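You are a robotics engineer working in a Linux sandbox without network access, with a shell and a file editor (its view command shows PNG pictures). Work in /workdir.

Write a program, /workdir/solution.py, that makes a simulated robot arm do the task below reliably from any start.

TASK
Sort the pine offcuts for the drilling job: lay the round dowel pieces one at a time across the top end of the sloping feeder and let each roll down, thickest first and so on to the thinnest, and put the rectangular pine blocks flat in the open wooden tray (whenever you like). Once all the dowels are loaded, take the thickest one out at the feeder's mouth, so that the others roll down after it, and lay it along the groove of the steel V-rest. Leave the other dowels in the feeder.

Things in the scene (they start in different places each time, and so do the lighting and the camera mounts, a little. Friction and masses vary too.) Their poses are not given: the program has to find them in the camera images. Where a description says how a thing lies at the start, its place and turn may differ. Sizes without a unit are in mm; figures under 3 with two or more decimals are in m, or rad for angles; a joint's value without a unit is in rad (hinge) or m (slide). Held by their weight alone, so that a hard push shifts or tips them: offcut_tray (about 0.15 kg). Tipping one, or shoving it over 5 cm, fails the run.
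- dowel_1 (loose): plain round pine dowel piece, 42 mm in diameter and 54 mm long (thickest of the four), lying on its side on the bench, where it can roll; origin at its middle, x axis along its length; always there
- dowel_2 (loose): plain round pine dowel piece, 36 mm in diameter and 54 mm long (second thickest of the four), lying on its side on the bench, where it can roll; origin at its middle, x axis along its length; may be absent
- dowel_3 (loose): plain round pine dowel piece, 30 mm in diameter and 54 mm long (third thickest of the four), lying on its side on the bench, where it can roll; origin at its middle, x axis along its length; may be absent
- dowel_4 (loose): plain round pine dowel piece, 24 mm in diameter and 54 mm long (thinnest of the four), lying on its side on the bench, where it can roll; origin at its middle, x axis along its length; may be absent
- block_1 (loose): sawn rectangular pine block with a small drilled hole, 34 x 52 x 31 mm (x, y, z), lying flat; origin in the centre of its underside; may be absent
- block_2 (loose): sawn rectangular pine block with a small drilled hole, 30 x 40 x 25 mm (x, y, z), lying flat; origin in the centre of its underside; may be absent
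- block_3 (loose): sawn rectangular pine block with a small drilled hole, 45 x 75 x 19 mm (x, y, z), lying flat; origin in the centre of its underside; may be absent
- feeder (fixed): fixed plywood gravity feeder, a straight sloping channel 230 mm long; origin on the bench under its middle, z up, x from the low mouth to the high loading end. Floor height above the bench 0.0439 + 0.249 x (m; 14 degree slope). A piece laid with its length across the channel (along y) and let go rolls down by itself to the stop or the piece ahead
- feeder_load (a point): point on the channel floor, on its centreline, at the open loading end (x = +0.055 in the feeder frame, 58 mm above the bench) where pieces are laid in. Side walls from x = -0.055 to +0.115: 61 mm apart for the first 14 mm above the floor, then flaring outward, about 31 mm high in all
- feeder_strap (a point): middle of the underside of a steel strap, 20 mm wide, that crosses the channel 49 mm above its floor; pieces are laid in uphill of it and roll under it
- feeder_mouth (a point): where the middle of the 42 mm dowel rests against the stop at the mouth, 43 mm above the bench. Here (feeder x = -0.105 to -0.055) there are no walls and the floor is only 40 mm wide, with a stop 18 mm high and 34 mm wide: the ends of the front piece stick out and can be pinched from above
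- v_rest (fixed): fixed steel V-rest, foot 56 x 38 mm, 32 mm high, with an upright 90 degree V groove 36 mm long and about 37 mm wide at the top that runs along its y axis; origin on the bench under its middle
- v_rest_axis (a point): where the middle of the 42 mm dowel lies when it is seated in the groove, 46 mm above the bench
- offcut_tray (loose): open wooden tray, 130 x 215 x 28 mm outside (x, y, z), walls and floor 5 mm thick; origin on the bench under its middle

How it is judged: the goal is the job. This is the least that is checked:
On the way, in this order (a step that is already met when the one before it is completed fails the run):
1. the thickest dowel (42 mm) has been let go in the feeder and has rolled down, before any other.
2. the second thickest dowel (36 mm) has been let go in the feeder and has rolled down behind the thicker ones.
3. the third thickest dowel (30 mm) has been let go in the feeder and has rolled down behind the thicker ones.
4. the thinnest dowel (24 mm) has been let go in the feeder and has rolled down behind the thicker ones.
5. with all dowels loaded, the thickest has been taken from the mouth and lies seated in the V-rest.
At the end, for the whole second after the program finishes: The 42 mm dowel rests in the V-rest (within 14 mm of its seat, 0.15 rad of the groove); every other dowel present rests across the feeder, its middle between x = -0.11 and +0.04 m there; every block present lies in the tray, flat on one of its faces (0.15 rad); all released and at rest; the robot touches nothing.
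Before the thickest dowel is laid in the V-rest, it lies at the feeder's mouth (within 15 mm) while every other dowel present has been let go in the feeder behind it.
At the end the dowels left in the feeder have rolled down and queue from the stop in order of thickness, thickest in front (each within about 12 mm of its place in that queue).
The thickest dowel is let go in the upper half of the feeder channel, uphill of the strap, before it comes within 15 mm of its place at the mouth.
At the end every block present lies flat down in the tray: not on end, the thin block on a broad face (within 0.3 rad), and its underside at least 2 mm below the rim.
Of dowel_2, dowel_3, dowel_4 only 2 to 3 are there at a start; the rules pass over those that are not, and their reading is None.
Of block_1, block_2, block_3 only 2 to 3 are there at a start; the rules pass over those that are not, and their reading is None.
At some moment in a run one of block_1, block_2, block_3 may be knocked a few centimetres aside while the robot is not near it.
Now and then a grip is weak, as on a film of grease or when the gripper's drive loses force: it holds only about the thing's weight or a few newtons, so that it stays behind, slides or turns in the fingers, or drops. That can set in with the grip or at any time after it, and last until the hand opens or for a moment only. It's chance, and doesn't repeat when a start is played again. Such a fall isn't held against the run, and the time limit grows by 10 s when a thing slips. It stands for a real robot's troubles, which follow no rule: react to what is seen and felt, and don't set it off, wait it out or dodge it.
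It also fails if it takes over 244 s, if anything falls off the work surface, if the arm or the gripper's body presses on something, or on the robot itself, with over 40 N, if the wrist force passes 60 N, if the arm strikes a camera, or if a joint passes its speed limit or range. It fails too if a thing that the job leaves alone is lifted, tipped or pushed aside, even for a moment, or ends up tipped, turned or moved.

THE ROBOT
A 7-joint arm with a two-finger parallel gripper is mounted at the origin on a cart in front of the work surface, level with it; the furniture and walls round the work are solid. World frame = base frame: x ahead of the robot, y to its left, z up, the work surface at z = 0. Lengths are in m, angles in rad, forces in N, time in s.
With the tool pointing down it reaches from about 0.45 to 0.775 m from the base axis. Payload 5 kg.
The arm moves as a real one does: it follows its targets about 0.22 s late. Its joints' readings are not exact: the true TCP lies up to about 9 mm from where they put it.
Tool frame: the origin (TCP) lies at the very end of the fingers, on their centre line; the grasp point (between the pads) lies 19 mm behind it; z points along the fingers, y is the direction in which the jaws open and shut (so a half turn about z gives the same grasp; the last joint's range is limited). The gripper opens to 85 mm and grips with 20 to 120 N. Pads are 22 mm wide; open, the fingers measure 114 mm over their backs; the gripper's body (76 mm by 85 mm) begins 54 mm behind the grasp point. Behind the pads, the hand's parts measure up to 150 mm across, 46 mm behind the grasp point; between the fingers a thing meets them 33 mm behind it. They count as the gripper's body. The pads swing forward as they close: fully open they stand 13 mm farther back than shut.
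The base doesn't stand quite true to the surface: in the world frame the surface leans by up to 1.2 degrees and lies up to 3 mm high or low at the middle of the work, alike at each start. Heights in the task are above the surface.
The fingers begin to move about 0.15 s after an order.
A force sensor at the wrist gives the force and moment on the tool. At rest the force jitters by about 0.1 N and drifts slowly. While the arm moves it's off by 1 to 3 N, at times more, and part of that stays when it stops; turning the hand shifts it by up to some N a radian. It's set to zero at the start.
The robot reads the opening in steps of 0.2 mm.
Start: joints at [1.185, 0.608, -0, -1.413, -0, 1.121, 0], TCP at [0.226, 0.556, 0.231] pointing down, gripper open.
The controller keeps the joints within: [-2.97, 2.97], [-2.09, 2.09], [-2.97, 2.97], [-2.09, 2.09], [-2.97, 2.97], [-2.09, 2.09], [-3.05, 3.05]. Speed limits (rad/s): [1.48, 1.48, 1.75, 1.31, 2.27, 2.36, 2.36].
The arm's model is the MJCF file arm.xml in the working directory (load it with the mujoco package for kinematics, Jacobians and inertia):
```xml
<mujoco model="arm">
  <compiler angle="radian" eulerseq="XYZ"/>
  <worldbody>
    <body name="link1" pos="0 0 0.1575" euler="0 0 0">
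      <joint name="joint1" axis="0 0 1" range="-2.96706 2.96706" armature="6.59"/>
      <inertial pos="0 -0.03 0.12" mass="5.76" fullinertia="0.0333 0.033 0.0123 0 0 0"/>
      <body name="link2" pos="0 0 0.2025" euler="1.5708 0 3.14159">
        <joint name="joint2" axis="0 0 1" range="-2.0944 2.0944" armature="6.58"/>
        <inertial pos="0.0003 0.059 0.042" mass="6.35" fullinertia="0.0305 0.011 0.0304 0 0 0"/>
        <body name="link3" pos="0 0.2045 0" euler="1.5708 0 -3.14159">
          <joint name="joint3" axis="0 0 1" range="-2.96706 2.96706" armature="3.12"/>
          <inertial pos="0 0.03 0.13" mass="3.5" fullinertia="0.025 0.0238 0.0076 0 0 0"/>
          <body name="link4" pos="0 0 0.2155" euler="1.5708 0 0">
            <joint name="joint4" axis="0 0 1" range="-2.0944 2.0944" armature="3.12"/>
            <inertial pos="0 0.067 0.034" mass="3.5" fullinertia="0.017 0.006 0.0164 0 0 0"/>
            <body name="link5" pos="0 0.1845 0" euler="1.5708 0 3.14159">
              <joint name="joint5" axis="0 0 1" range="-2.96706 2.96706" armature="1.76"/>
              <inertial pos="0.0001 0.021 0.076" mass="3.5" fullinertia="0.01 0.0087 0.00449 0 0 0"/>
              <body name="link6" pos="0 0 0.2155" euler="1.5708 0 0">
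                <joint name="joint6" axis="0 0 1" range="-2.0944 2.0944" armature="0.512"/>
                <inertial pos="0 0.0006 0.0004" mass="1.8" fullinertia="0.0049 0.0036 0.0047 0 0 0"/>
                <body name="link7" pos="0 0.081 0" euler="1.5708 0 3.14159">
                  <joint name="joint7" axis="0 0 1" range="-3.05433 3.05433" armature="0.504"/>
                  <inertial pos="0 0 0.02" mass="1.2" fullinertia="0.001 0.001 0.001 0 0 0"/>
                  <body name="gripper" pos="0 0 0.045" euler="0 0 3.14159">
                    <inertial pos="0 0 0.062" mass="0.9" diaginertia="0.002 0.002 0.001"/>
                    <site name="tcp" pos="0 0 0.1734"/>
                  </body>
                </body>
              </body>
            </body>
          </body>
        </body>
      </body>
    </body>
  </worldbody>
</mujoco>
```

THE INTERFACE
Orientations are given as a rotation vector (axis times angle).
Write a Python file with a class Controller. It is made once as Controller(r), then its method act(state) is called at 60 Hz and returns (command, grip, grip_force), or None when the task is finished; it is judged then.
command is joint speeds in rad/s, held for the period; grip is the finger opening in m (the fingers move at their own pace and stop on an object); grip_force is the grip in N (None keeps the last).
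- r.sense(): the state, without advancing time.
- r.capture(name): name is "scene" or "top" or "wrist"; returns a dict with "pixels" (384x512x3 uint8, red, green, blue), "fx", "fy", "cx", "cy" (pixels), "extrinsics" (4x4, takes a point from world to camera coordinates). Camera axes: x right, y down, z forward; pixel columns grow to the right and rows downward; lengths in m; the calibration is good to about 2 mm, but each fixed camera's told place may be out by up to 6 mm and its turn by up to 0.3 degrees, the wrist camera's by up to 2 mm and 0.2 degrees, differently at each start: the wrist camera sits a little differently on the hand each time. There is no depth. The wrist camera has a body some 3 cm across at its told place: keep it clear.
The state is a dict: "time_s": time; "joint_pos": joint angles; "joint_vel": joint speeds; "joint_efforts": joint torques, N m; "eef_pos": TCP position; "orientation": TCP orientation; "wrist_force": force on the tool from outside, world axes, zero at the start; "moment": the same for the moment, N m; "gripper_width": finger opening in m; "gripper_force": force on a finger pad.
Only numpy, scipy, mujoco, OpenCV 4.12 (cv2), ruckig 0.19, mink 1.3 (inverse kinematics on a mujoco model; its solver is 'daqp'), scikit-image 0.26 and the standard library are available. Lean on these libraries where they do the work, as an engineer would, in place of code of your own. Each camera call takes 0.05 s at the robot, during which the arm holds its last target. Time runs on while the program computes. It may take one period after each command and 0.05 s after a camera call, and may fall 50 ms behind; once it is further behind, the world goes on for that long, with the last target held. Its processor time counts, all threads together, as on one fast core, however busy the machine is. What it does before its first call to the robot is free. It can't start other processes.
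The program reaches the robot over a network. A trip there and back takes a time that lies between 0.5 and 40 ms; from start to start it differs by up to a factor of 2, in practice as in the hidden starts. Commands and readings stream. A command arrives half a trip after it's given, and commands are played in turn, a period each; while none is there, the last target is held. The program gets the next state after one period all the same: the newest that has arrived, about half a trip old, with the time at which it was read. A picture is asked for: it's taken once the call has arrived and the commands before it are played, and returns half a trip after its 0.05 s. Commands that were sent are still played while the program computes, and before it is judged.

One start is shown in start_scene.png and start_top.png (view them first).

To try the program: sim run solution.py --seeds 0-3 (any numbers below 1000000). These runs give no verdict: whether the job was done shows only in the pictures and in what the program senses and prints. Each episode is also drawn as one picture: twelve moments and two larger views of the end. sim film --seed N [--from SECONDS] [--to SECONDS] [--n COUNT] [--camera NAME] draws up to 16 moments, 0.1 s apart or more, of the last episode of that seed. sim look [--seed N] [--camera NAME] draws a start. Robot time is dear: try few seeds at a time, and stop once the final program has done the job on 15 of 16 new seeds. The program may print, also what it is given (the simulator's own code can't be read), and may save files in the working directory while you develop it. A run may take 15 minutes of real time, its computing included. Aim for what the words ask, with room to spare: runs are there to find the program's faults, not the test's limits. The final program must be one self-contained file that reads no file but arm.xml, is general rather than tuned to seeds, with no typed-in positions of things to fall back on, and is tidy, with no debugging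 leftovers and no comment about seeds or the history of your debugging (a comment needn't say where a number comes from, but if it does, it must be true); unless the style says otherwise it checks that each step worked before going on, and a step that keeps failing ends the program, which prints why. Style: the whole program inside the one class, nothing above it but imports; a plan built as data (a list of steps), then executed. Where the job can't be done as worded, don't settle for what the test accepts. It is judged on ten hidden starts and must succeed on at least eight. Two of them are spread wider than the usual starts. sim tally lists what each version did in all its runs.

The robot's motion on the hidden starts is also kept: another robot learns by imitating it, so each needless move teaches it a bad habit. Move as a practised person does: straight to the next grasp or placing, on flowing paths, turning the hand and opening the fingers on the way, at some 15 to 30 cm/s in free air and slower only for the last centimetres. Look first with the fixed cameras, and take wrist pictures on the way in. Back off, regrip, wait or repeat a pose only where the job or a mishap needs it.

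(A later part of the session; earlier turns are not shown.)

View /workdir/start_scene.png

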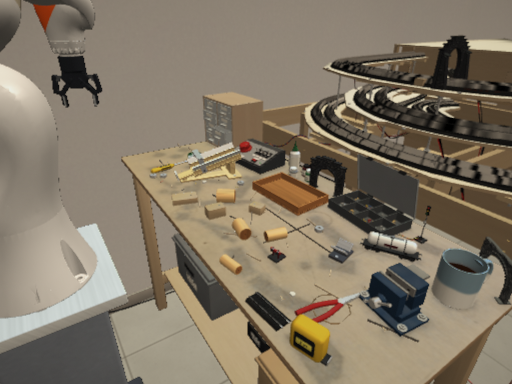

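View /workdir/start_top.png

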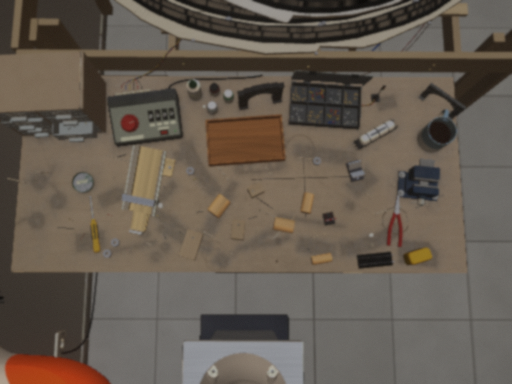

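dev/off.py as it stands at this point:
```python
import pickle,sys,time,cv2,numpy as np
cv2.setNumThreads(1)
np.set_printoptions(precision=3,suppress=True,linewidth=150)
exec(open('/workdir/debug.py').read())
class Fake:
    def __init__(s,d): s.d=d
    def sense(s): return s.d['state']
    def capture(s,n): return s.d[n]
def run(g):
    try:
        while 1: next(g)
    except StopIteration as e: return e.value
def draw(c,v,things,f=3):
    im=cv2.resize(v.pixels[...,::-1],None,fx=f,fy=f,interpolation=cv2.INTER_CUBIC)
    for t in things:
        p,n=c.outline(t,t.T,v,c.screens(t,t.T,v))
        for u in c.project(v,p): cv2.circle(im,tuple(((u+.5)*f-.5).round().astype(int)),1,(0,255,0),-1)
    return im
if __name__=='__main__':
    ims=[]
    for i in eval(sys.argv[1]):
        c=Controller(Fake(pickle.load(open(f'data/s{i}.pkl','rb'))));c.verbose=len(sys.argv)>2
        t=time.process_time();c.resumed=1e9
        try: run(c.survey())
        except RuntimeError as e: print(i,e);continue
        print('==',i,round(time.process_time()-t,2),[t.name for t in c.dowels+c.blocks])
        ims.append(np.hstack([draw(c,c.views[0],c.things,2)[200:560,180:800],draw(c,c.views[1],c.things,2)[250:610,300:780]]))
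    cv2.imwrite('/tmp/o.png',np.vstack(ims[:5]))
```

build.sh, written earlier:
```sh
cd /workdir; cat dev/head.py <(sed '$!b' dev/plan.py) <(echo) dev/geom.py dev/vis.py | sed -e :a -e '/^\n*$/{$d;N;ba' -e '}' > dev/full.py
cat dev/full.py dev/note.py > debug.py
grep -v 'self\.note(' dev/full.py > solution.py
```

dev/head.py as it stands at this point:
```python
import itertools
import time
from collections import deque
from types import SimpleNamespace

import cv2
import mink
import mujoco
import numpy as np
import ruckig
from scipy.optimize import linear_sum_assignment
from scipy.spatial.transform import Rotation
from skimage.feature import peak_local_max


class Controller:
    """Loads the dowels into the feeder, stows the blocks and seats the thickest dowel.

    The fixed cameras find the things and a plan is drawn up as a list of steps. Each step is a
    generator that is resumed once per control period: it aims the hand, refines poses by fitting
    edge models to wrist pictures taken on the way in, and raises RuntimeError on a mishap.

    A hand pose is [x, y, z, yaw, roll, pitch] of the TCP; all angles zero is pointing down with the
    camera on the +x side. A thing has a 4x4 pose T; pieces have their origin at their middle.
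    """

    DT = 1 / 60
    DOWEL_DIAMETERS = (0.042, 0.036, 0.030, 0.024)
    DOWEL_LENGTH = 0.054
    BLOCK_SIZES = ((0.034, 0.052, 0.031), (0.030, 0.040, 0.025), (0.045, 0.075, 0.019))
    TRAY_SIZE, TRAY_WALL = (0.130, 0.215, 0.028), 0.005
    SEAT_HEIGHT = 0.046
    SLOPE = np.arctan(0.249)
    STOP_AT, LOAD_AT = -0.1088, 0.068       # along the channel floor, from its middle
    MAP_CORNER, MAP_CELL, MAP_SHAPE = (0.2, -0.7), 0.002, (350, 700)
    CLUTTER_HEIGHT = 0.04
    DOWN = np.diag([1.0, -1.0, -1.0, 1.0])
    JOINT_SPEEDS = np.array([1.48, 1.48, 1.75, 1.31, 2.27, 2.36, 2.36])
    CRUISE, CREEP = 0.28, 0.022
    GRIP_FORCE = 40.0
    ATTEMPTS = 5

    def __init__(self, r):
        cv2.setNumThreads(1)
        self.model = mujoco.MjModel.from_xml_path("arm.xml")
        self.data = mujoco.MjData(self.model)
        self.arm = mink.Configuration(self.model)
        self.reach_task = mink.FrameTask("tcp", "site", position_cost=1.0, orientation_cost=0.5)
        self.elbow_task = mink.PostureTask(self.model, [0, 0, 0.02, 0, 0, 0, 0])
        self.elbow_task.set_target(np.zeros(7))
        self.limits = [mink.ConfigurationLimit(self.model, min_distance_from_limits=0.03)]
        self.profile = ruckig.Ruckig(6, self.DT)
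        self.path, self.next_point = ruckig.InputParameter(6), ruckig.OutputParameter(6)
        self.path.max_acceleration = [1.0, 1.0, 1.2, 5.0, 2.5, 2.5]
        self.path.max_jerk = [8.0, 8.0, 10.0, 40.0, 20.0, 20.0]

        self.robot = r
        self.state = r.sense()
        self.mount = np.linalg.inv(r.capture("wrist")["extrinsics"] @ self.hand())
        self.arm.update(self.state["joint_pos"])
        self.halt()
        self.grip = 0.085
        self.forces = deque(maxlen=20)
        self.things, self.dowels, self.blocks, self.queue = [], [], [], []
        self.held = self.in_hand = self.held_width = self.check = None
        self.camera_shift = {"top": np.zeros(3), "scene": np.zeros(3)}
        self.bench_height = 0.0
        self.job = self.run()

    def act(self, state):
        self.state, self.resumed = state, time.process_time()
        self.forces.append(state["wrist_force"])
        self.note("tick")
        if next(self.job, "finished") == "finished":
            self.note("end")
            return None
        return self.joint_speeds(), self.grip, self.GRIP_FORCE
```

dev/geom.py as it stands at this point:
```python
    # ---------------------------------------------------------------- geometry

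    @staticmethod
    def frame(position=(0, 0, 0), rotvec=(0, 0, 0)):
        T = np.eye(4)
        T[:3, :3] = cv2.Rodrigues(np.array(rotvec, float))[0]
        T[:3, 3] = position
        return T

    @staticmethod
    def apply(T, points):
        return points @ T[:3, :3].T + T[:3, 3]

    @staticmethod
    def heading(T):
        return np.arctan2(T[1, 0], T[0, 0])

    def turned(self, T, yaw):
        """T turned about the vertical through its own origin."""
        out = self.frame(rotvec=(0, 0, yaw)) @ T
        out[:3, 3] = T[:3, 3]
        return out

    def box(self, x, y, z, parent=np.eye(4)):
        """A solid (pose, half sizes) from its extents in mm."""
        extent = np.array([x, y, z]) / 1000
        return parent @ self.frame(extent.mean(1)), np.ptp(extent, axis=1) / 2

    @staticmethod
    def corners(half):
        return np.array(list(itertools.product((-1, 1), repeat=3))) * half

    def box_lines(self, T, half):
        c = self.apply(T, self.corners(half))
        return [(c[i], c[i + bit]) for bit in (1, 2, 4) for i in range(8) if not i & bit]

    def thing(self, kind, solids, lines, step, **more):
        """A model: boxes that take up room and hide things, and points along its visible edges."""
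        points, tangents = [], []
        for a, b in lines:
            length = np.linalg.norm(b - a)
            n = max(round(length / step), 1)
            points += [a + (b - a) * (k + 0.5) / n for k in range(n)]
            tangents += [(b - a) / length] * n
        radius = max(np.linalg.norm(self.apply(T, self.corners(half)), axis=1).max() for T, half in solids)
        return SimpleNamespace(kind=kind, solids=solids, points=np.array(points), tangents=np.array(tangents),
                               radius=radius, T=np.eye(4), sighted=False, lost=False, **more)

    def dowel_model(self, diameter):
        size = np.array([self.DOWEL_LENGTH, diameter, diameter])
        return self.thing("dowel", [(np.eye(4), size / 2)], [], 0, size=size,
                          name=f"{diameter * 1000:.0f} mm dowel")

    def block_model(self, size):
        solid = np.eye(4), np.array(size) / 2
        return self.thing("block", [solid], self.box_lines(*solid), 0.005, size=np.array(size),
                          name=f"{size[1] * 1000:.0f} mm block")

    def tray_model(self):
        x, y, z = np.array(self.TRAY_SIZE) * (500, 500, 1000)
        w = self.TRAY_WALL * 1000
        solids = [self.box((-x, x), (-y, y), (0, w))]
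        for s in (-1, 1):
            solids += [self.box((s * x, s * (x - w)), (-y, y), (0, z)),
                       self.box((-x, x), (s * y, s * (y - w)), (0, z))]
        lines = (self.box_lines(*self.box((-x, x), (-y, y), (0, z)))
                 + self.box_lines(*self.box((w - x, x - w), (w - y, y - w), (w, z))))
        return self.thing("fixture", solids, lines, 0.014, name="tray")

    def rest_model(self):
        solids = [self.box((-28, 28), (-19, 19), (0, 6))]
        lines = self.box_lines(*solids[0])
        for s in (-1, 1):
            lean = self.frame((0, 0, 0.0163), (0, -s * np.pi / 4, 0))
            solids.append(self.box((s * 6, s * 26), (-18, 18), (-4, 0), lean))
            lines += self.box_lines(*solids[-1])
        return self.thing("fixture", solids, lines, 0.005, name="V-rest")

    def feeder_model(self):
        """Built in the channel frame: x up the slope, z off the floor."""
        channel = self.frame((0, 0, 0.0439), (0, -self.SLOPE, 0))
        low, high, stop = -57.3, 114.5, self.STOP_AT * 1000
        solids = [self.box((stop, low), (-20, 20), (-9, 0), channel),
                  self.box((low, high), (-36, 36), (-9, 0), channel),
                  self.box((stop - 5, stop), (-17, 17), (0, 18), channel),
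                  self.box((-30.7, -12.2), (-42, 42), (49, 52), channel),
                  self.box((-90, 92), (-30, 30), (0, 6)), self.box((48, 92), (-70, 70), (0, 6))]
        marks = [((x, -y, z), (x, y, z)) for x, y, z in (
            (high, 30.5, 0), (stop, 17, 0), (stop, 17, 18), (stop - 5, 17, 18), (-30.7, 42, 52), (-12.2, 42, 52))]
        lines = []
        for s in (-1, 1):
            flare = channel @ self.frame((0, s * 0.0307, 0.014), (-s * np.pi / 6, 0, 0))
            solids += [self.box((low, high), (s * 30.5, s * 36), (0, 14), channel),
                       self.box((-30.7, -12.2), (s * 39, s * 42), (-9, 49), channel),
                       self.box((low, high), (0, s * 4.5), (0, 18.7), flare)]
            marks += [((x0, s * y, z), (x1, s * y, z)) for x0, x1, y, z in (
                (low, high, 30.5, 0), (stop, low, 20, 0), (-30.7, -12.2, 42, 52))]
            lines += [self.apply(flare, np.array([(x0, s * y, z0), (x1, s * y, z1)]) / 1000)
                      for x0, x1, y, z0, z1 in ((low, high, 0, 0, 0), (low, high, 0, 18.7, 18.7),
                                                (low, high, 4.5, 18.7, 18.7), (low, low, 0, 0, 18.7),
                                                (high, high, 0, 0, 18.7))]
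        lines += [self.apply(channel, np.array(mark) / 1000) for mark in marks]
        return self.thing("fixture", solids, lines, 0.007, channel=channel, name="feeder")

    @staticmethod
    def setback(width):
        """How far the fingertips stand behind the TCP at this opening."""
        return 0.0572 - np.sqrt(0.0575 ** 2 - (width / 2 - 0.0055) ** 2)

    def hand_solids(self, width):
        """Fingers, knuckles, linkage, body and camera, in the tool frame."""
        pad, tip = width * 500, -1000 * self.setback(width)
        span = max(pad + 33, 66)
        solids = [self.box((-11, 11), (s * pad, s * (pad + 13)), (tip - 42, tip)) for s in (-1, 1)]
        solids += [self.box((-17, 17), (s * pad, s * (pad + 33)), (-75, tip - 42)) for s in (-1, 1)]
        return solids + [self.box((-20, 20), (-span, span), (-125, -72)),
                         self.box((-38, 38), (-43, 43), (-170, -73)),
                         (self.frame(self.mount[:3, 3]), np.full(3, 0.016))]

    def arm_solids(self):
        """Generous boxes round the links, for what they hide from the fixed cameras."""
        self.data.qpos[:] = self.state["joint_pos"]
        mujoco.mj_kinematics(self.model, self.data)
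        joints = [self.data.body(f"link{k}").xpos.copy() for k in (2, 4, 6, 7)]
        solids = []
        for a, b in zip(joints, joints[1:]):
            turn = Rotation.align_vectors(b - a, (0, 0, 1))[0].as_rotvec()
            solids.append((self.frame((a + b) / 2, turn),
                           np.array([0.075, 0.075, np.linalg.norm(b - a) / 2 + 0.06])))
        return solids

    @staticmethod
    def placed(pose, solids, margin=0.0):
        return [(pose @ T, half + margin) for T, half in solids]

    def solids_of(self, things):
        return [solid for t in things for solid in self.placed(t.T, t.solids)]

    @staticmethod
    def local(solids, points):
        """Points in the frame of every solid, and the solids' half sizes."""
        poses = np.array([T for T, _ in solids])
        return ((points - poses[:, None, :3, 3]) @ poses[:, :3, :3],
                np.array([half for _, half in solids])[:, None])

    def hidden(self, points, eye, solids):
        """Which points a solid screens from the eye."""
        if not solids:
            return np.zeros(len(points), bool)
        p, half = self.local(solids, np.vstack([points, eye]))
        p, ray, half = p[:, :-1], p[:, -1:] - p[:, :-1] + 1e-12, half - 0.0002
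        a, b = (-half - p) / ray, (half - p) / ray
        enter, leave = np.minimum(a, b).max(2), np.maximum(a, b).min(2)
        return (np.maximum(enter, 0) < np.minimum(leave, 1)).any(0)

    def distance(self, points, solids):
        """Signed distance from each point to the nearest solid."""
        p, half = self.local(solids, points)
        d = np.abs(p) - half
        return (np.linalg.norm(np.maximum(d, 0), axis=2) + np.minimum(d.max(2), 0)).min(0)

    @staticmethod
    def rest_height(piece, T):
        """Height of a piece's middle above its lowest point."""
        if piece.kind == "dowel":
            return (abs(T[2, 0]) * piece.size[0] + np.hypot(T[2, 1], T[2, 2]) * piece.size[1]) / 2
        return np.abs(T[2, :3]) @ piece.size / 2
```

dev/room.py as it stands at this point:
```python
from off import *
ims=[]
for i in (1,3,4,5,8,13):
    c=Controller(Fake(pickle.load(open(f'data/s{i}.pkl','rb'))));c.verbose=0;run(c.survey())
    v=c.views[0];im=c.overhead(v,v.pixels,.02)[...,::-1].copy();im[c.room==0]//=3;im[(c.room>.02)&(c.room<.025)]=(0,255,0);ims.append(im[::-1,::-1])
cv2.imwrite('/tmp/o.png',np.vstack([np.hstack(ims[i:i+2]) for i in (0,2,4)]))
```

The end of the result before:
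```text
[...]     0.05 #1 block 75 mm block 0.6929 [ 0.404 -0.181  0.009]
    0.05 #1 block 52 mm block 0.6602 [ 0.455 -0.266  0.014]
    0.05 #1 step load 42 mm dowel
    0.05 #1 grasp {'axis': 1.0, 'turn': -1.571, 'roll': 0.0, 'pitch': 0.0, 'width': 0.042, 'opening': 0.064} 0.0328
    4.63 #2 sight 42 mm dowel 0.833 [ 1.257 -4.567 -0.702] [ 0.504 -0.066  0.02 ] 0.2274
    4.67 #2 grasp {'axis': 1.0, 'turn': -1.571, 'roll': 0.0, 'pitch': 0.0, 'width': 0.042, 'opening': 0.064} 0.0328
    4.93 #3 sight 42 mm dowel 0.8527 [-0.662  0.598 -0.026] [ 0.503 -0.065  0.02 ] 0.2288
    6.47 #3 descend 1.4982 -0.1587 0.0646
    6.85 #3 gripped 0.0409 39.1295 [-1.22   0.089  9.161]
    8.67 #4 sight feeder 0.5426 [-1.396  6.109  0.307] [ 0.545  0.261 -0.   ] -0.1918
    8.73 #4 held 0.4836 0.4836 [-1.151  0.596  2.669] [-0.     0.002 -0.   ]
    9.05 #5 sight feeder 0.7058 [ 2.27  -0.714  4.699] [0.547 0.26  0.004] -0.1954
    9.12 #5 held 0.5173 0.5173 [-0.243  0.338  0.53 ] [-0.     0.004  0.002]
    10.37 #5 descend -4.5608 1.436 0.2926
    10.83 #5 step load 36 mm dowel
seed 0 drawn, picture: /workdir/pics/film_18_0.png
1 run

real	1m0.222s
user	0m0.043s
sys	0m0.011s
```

```bash
cd /workdir; python - <<'E'
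s=open('dev/head.py').read()
s=s.replace('''    DT = 1 / 60''','''    class Thing(SimpleNamespace):
        __eq__, __ne__ = object.__eq__, object.__ne__

    DT = 1 / 60''')
open('dev/head.py','w').write(s)
s=open('dev/geom.py').read()
s=s.replace('''return SimpleNamespace(kind=kind, solids=solids, points=np.array(points), tangents=np.array(tangents),
                               radius''','''return self.Thing(kind=kind, solids=solids, points=np.array(points), tangents=np.array(tangents),
                          radius''')
open('dev/geom.py','w').write(s)
E
bash dev/build.sh; time sim run debug.py --seeds 0; ls data
```

```text
seed 0: ran (65.06 s, 5.33 s of it while the program computed)
  peaks (forces smoothed over 0.04 s; joint_speed as a share of its limit): {'wrist_N': 47.87, 'joint_speed': 0.84}
  printed:
    0.05 #1 tray [0.48] [ 0.657 -0.012 -0.   ]
    0.05 #1 feeder [0.61, 0.61] [0.545 0.26  0.   ]
    0.05 #1 V-rest [0.29, 0.47] [ 0.606 -0.367 -0.   ]
    0.05 #1 widths [24.3, 39.9, 28.2, 32.9]
    0.05 #1 42 mm dowel 0.7028 0.7974 [ 0.002 -0.   ]
    0.05 #1 36 mm dowel 0.7405 0.7484 [ 0.003 -0.002]
    0.05 #1 30 mm dowel 0.7251 0.7814 [ 0.002 -0.001]
    0.05 #1 24 mm dowel 0.6856 0.7897 [0.002 0.   ]
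    0.05 #1 block 75 mm block 0.6957 [ 0.403 -0.181  0.009]
    0.05 #1 block 52 mm block 0.6594 [ 0.455 -0.266  0.014]
    0.05 #1 step load 42 mm dowel
    0.05 #1 grasp {'axis': 1.0, 'turn': -1.571, 'roll': 0.0, 'pitch': 0.0, 'width': 0.042, 'opening': 0.064} 0.0328
    7.40 #2 sight 42 mm dowel 0.8342 [ 1.248 -4.594 -0.798] [ 0.504 -0.066  0.02 ] 0.2281
    7.43 #2 grasp {'axis': 1.0, 'turn': -1.571, 'roll': 0.0, 'pitch': 0.0, 'width': 0.042, 'opening': 0.064} 0.0328
    7.70 #3 sight 42 mm dowel 0.8564 [-0.672  0.627 -0.012] [ 0.503 -0.065  0.02 ] 0.229
    9.23 #3 descend 1.4374 -0.5004 0.068
    9.62 #3 gripped 0.0409 39.1233 [-1.25   0.01   9.141]
    11.43 #4 sight feeder 0.5393 [-1.404  6.153  0.383] [ 0.545  0.261 -0.   ] -0.1918
    11.52 #4 held 0.4647 0.5513 [-2.256  0.682  6.145] [-0.    -0.012 -0.   ]
    11.87 #5 sight feeder 0.7318 [ 2.356 -0.7    4.876] [0.547 0.26  0.004] -0.1954
    11.95 #5 held 0.5145 0.6156 [ 1.31   0.874 -6.71 ] [-0.    -0.046  0.003]
    13.27 #5 descend -0.3961 6.4082 0.277
    13.73 #5 step load 36 mm dowel
    13.75 #5 grasp {'axis': 1.0, 'turn': -1.571, 'roll': 0.0, 'pitch': 0.0, 'width': 0.036, 'opening': 0.058} 0.0339
    14.55 #6 rolled 0.7549 [ 0.     0.001 -0.001]
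    15.14 #7 sight 36 mm dowel 0.7936 [ 4.335 -2.36  -2.704] [0.425 0.124 0.015] 2.8895
    15.16 #7 grasp {'axis': 1.0, 'turn': -1.571, 'roll': 0.0, 'pitch': 0.0, 'width': 0.036, 'opening': 0.058} 0.0346
    15.57 #8 sight 36 mm dowel 0.7602 [0.432 1.504 0.684] [0.425 0.126 0.016] 2.8947
    16.89 #8 descend 1.4563 -0.0544 0.096
    17.27 #8 gripped 0.0348 38.6566 [-2.538 -1.099 11.153]
    18.88 #9 sight feeder 0.8085 [ 0.693 -0.129  2.431] [0.548 0.26  0.007] -0.1967
    18.88 #9 held 0.7094 0.7094 [ 0.364  1.495 -0.066] [0.    0.033 0.004]
    19.21 #10 sight feeder 0.8452 [0.262 0.539 0.069] [0.548 0.261 0.007] -0.1964
    19.21 #10 held 0.6849 0.6849 [-0.051  0.009  0.057] [ 0.    -0.     0.002]
    20.46 #10 descend -4.5656 0.4439 0.2297
    20.93 #10 step load 30 mm dowel
    20.94 #10 grasp {'axis': 1.0, 'turn': -1.571, 'roll': 0.0, 'pitch': 0.0, 'width': 0.03, 'opening': 0.052} 0.0458
    21.74 #11 rolled 0.5855 [ 0.     0.001 -0.   ]
    22.19 #12 sight 30 mm dowel 0.7866 [-2.777 -4.181 -1.429] [0.466 0.046 0.01 ] 1.0569
    22.23 #12 grasp {'axis': 1.0, 'turn': -1.571, 'roll': 0.0, 'pitch': 0.0, 'width': 0.03, 'opening': 0.052} 0.0458
    22.76 #13 sight 30 mm dowel 0.7946 [0.511 1.268 1.381] [0.467 0.047 0.012] 1.0558
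    24.01 #13 descend 1.3155 -0.2151 0.0333
    24.39 #13 gripped 0.0287 38.7903 [-0.978 -0.179  8.249]
    25.88 #14 sight feeder 0.8062 [-0.021 -0.715  0.148] [0.548 0.26  0.007] -0.1958
    25.88 #14 held 0.7018 0.7018 [ 0.03   1.563 -0.791] [-0.     0.017 -0.002]
    26.12 #15 sight feeder 0.861 [0.13  0.779 0.035] [0.548 0.261 0.007] -0.1966
    26.12 #15 held 0.6838 0.6838 [ 0.092  0.028 -0.199] [-0.    -0.004 -0.   ]
    27.64 #15 descend -4.6481 -0.0248 0.0481
    28.11 #15 step load 24 mm dowel
    28.12 #15 grasp {'axis': 1.0, 'turn': -1.571, 'roll': 0.0, 'pitch': 0.0, 'width': 0.024, 'opening': 0.046} 0.0527
    28.93 #16 rolled 0.7024 [-0.001 -0.    -0.   ]
    30.27 #17 sight 24 mm dowel 0.7391 [-0.791 -2.442  1.702] [ 0.539 -0.234  0.009] 0.5105
    30.31 #17 grasp {'axis': 1.0, 'turn': -1.571, 'roll': 0.0, 'pitch': 0.0, 'width': 0.024, 'opening': 0.046} 0.0527
    30.76 #18 sight 24 mm dowel 0.7835 [0.123 1.819 1.792] [ 0.539 -0.232  0.011] 0.5144
    31.98 #18 descend 1.4387 -0.2248 0.0483
    32.38 #18 gripped 0.0226 38.9364 [-0.464  0.064  5.591]
    34.74 #19 sight feeder 0.8242 [ 0.25  -0.975  0.105] [0.548 0.26  0.007] -0.1963
    34.74 #19 held 0.6668 0.6668 [-0.285  1.566 -0.286] [-0.     0.028 -0.001]
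    35.02 #20 sight feeder 0.8533 [-0.167  0.974 -0.098] [0.548 0.261 0.007] -0.1966
    35.02 #20 held 0.7023 0.7023 [ 0.     0.174 -0.039] [-0.    -0.002 -0.003]
    36.54 #20 descend -4.684 -0.1079 0.0515
    37.01 #20 step stow 75 mm block
    37.01 #20 grasp {'axis': 0.0, 'turn': 1.571, 'roll': 0.0, 'pitch': 0.0, 'width': 0.045, 'opening': 0.067} 0.0136
    37.83 #21 rolled 0.6701 [-0.002  0.001 -0.   ]
    39.14 #22 sight 75 mm block 0.7965 [ 1.346  2.058 -0.133] [ 0.405 -0.187  0.006] -0.6454
    39.14 #22 grasp {'axis': 0.0, 'turn': 1.571, 'roll': 0.0, 'pitch': 0.0, 'width': 0.045, 'opening': 0.067} 0.0147
    39.67 #23 sight 75 mm block 0.7937 [0.042 0.69  0.512] [ 0.405 -0.186  0.006] -0.6476
    40.72 #23 descend 1.3479 0.0671 0.0964
    41.10 #23 gripped 0.0443 38.349 [-3.122  1.564 17.395]
    42.67 #24 sight tray 0.5813 [5.689 0.744 0.745] [ 0.664 -0.018 -0.002] 3.043
    42.67 #24 held 0.7043 0.7043 [ 0.354  1.106 -0.519] [-0.011 -0.    -0.002]
    42.98 #25 sight tray 0.6702 [-0.794 -2.1   -0.259] [ 0.663 -0.02  -0.002] 3.042
    43.00 #25 held 0.8175 0.8175 [-0.006  0.328 -0.066] [ 0.001 -0.001  0.   ]
    43.83 #25 descend 4.3549 5.0748 0.4527
    44.30 #25 step stow 52 mm block
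    44.33 #25 grasp {'axis': 0.0, 'turn': -1.571, 'roll': 0.0, 'pitch': 0.0, 'width': 0.034, 'opening': 0.056} 0.0449
    44.67 #26 sight 75 mm block 0.8954 [ 0.354 -0.174  0.026] [ 0.646 -0.075  0.017] -0.0958
    45.77 #27 sight 52 mm block 0.2049 [-19.24    9.457   4.167] [ 0.442 -0.263  0.016] 1.4111
    46.00 #27 wide 0.1799 [ 0.4   -0.275  0.013]
    46.0 s, stow: the 52 mm block is not where it was
    46.00 #27 step stow 52 mm block
    46.73 #28 relocate ['wrist'] 0.7885 [ 0.386 -0.261  0.012] [-0.  0.  1.]
    46.73 #28 grasp {'axis': 0.0, 'turn': -1.571, 'roll': 0.0, 'pitch': 0.0, 'width': 0.034, 'opening': 0.056} 0.0092
    47.53 #29 sight 52 mm block 0.7973 [ 0.083 -0.051 -0.425] [ 0.386 -0.261  0.012] 1.3697
    47.58 #29 grasp {'axis': 0.0, 'turn': -1.571, 'roll': 0.0, 'pitch': 0.0, 'width': 0.034, 'opening': 0.056} 0.0088
    47.98 #30 sight 52 mm block 0.8051 [ 0.955 -0.114  0.339] [ 0.387 -0.261  0.012] 1.3694
    49.23 #30 descend 1.3233 -0.1854 0.0701
    49.62 #30 gripped 0.0334 38.8034 [-0.614  0.318 11.326]
    51.53 #31 sight tray 0.5407 [-8.596  4.092 -0.251] [ 0.654 -0.016 -0.003] 3.0401
    51.55 #31 held 0.8308 0.8308 [ 0.297  1.562 -0.436] [-0.003 -0.002  0.006]
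    51.83 #32 sight tray 0.6028 [ 3.38  -2.351 -0.853] [ 0.657 -0.019 -0.003] 3.0399
    51.85 #32 held 0.811 0.811 [0.021 0.014 0.038] [-0.001  0.001  0.002]
    52.95 #32 descend 4.1713 31.8398 0.329
    53.42 #32 step seat 42 mm dowel
    53.45 #32 grasp {'axis': 0.0, 'turn': -1.571, 'roll': 0.0, 'pitch': 0.0, 'width': 0.054, 'opening': 0.076} 0.014
    53.78 #33 sight 52 mm block 0.8565 [1.212 0.019 0.521] [0.637 0.008 0.022] 1.4787
    54.92 #34 sight feeder 0.8211 [-2.039 -1.492  1.043] [0.546 0.259 0.008] -0.1952
    54.93 #34 sight 42 mm dowel 0.7445 [ 1.193  0.822 -0.   ] [0.458 0.278 0.05 ] 1.3557
    54.97 #34 grasp {'axis': 0.0, 'turn': -1.571, 'roll': 0.0, 'pitch': 0.0, 'width': 0.054, 'opening': 0.076} 0.0129
    55.20 #35 sight feeder 0.7978 [-1.053  1.261 -0.758] [0.545 0.261 0.007] -0.1958
    55.20 #35 sight 42 mm dowel 0.7773 [-1.724  0.215 -2.142] [0.455 0.279 0.047] 1.3788
    56.98 #35 descend 1.4039 -0.1554 0.0379
    57.37 #35 gripped 0.0536 40.4856 [-1.457 -1.39   8.524]
    60.65 #36 sight V-rest 0.6713 [-6.534 -1.246 -0.037] [ 0.606 -0.375 -0.002] 0.2152
    60.65 #36 held 0.8201 0.8201 [-2.186  1.398  3.408] [ 0.    -0.002  0.001]
    60.88 #37 sight V-rest 0.7383 [0.049 1.076 0.772] [ 0.606 -0.374 -0.001] 0.221
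    60.90 #37 held 0.8271 0.8271 [-0.038  0.036  0.007] [-0. -0. -0.]
    61.95 #37 descend 1.4423 3.2812 0.2609
    62.42 #37 step inspect None
    62.88 #38 sight 42 mm dowel 0.854 [-0.307 -0.443 -0.218] [ 0.606 -0.374  0.046] 1.7932
    63.03 #40 front 0.5854 [ 0.002 -0.009 -0.   ]
    Done
seed 0 drawn, picture: /workdir/pics/film_19_0.png
1 run
run1799226439.86.pkl
s0.pkl
s1.pkl
s10.pkl
s11.pkl
s12.pkl
s13.pkl
s14.pkl
s15.pkl
s2.pkl
s3.pkl
s4.pkl
s5.pkl
s6.pkl
s7.pkl
s8.pkl
s9.pkl
v1.pkl

real	2m47.511s
user	0m0.037s
sys	0m0.009s
```

View /workdir/pics/film_19_0.png

```bash
cd /workdir; mv data/run17*.pkl data/r0a.pkl; python -c "import matplotlib" ; cat > dev/plot.py <<'E'
import pickle,sys,cv2,numpy as np
D=pickle.load(open(sys.argv[1],'rb'));L=D['log']
t=np.array([s['time_s'] for s,_,_ in L]);P=np.array([s['eef_pos'] for s,_,_ in L]);F=np.array([s['wrist_force'] for s,_,_ in L]);W=np.array([s['gripper_width'] for s,_,_ in L]);C=np.array([c for _,c,_ in L]);GF=np.array([s['gripper_force'] for s,_,_ in L])
V=np.r_[0,np.linalg.norm(np.diff(P,axis=0),axis=1)/np.maximum(np.diff(t),1e-3)]
t0,t1=(float(sys.argv[2]),float(sys.argv[3])) if len(sys.argv)>2 else (0,t[-1])
im=np.full((1000,1800,3),255,'u1')
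def pl(y,lo,hi,row,col): cv2.polylines(im,[np.c_[(t-t0)/(t1-t0)*1800,row*250+245-(np.clip(y,lo,hi)-lo)/(hi-lo)*240].astype('i4')],0,col,1,cv2.LINE_AA)
for s in range(int(t0),int(t1)+1): x=int((s-t0)/(t1-t0)*1800);cv2.line(im,(x,0),(x,1000),(230,)*3);cv2.putText(im,str(s),(x,12),0,.35,0)
for r in range(4): cv2.line(im,(0,r*250+245),(1800,r*250+245),(150,)*3)
pl(P[:,2],0,.24,0,(255,0,0));pl(C[:,2],0,.24,0,(0,160,0));pl(V,0,.4,1,(0,0,0));pl(F[:,2],-10,50,2,(255,0,0));pl(F[:,0],-10,50,2,(0,0,255));pl(F[:,1],-10,50,2,(0,160,0));pl(W,0,.09,3,(0,0,0));pl(GF,0,90,3,(0,0,255));pl(C[:,3],-3.2,3.2,3,(0,160,0))
cv2.imwrite('/tmp/p.png',im)
E
python dev/plot.py data/r0a.pkl
cat > dev/shots.py <<'E'
from off import *
D=pickle.load(open(sys.argv[1],'rb'));d=pickle.load(open('data/s0.pkl','rb'));c=Controller(Fake(d));c.verbose=0
M={t.name:t for t in [c.tray_model(),c.rest_model(),c.feeder_model(),*map(c.dowel_model,c.DOWEL_DIAMETERS),*map(c.block_model,c.BLOCK_SIZES)]}
def load(i,nxt=1):
    shot,st,th,held=D['shots'][i];name={271:'wrist',498:'top',335:'scene'}[int(shot['fx'])];d[name]=shot;c.state=st;v=c.look(name)
    th=D['shots'][min(i+nxt,len(D['shots'])-1)][2];c.things=[];c.held=None
    for n,T in th: M[n].T=T;c.things.append(M[n])
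    if held: c.held=M[held[0]];h=D['shots'][i+nxt][3];c.in_hand=(h or held)[1];c.held.T=v.hand@c.in_hand
    return v
if __name__=='__main__':
    ims=[]
    for i in eval(sys.argv[2]):
        v=load(i);im=draw(c,v,c.things,2)[:660,112:912].copy();cv2.putText(im,str(i),(5,20),0,.7,(0,0,255),2);ims.append(im)
    if len(ims)%2: ims.append(ims[0]*0)
    cv2.imwrite('/tmp/o.png',np.vstack([np.hstack(ims[i:i+2]) for i in range(0,len(ims),2)]))
E
python dev/shots.py data/r0a.pkl 4,5,10,25,32,37
```

View /tmp/p.png

View /tmp/o.png

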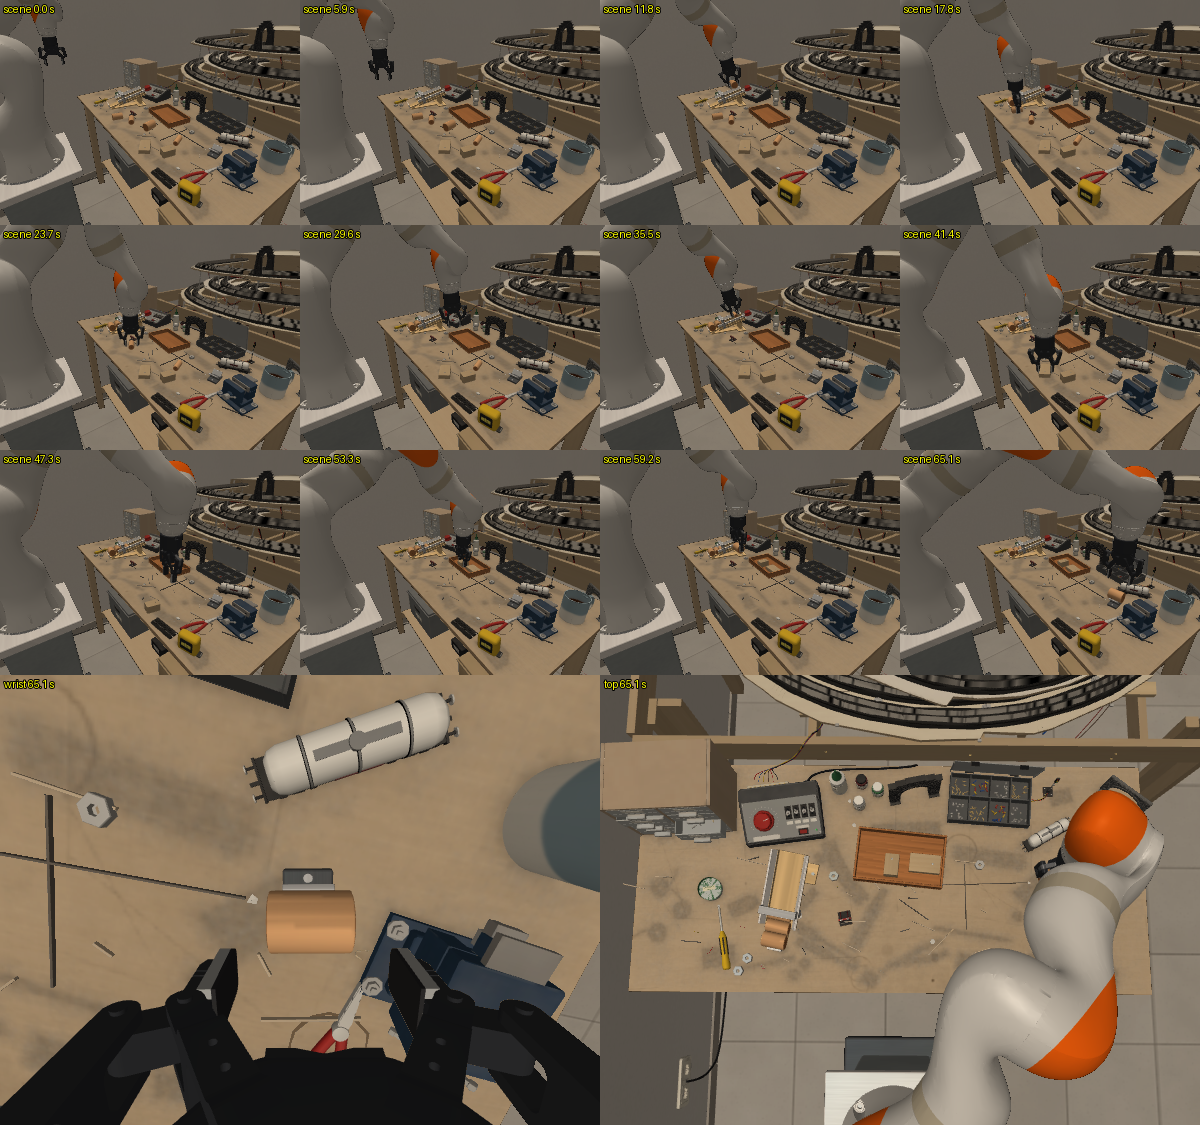

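```text
Traceback (most recent call last):
  File "<string>", line 1, in <module>
    import matplotlib
ModuleNotFoundError: No module named 'matplotlib'
```

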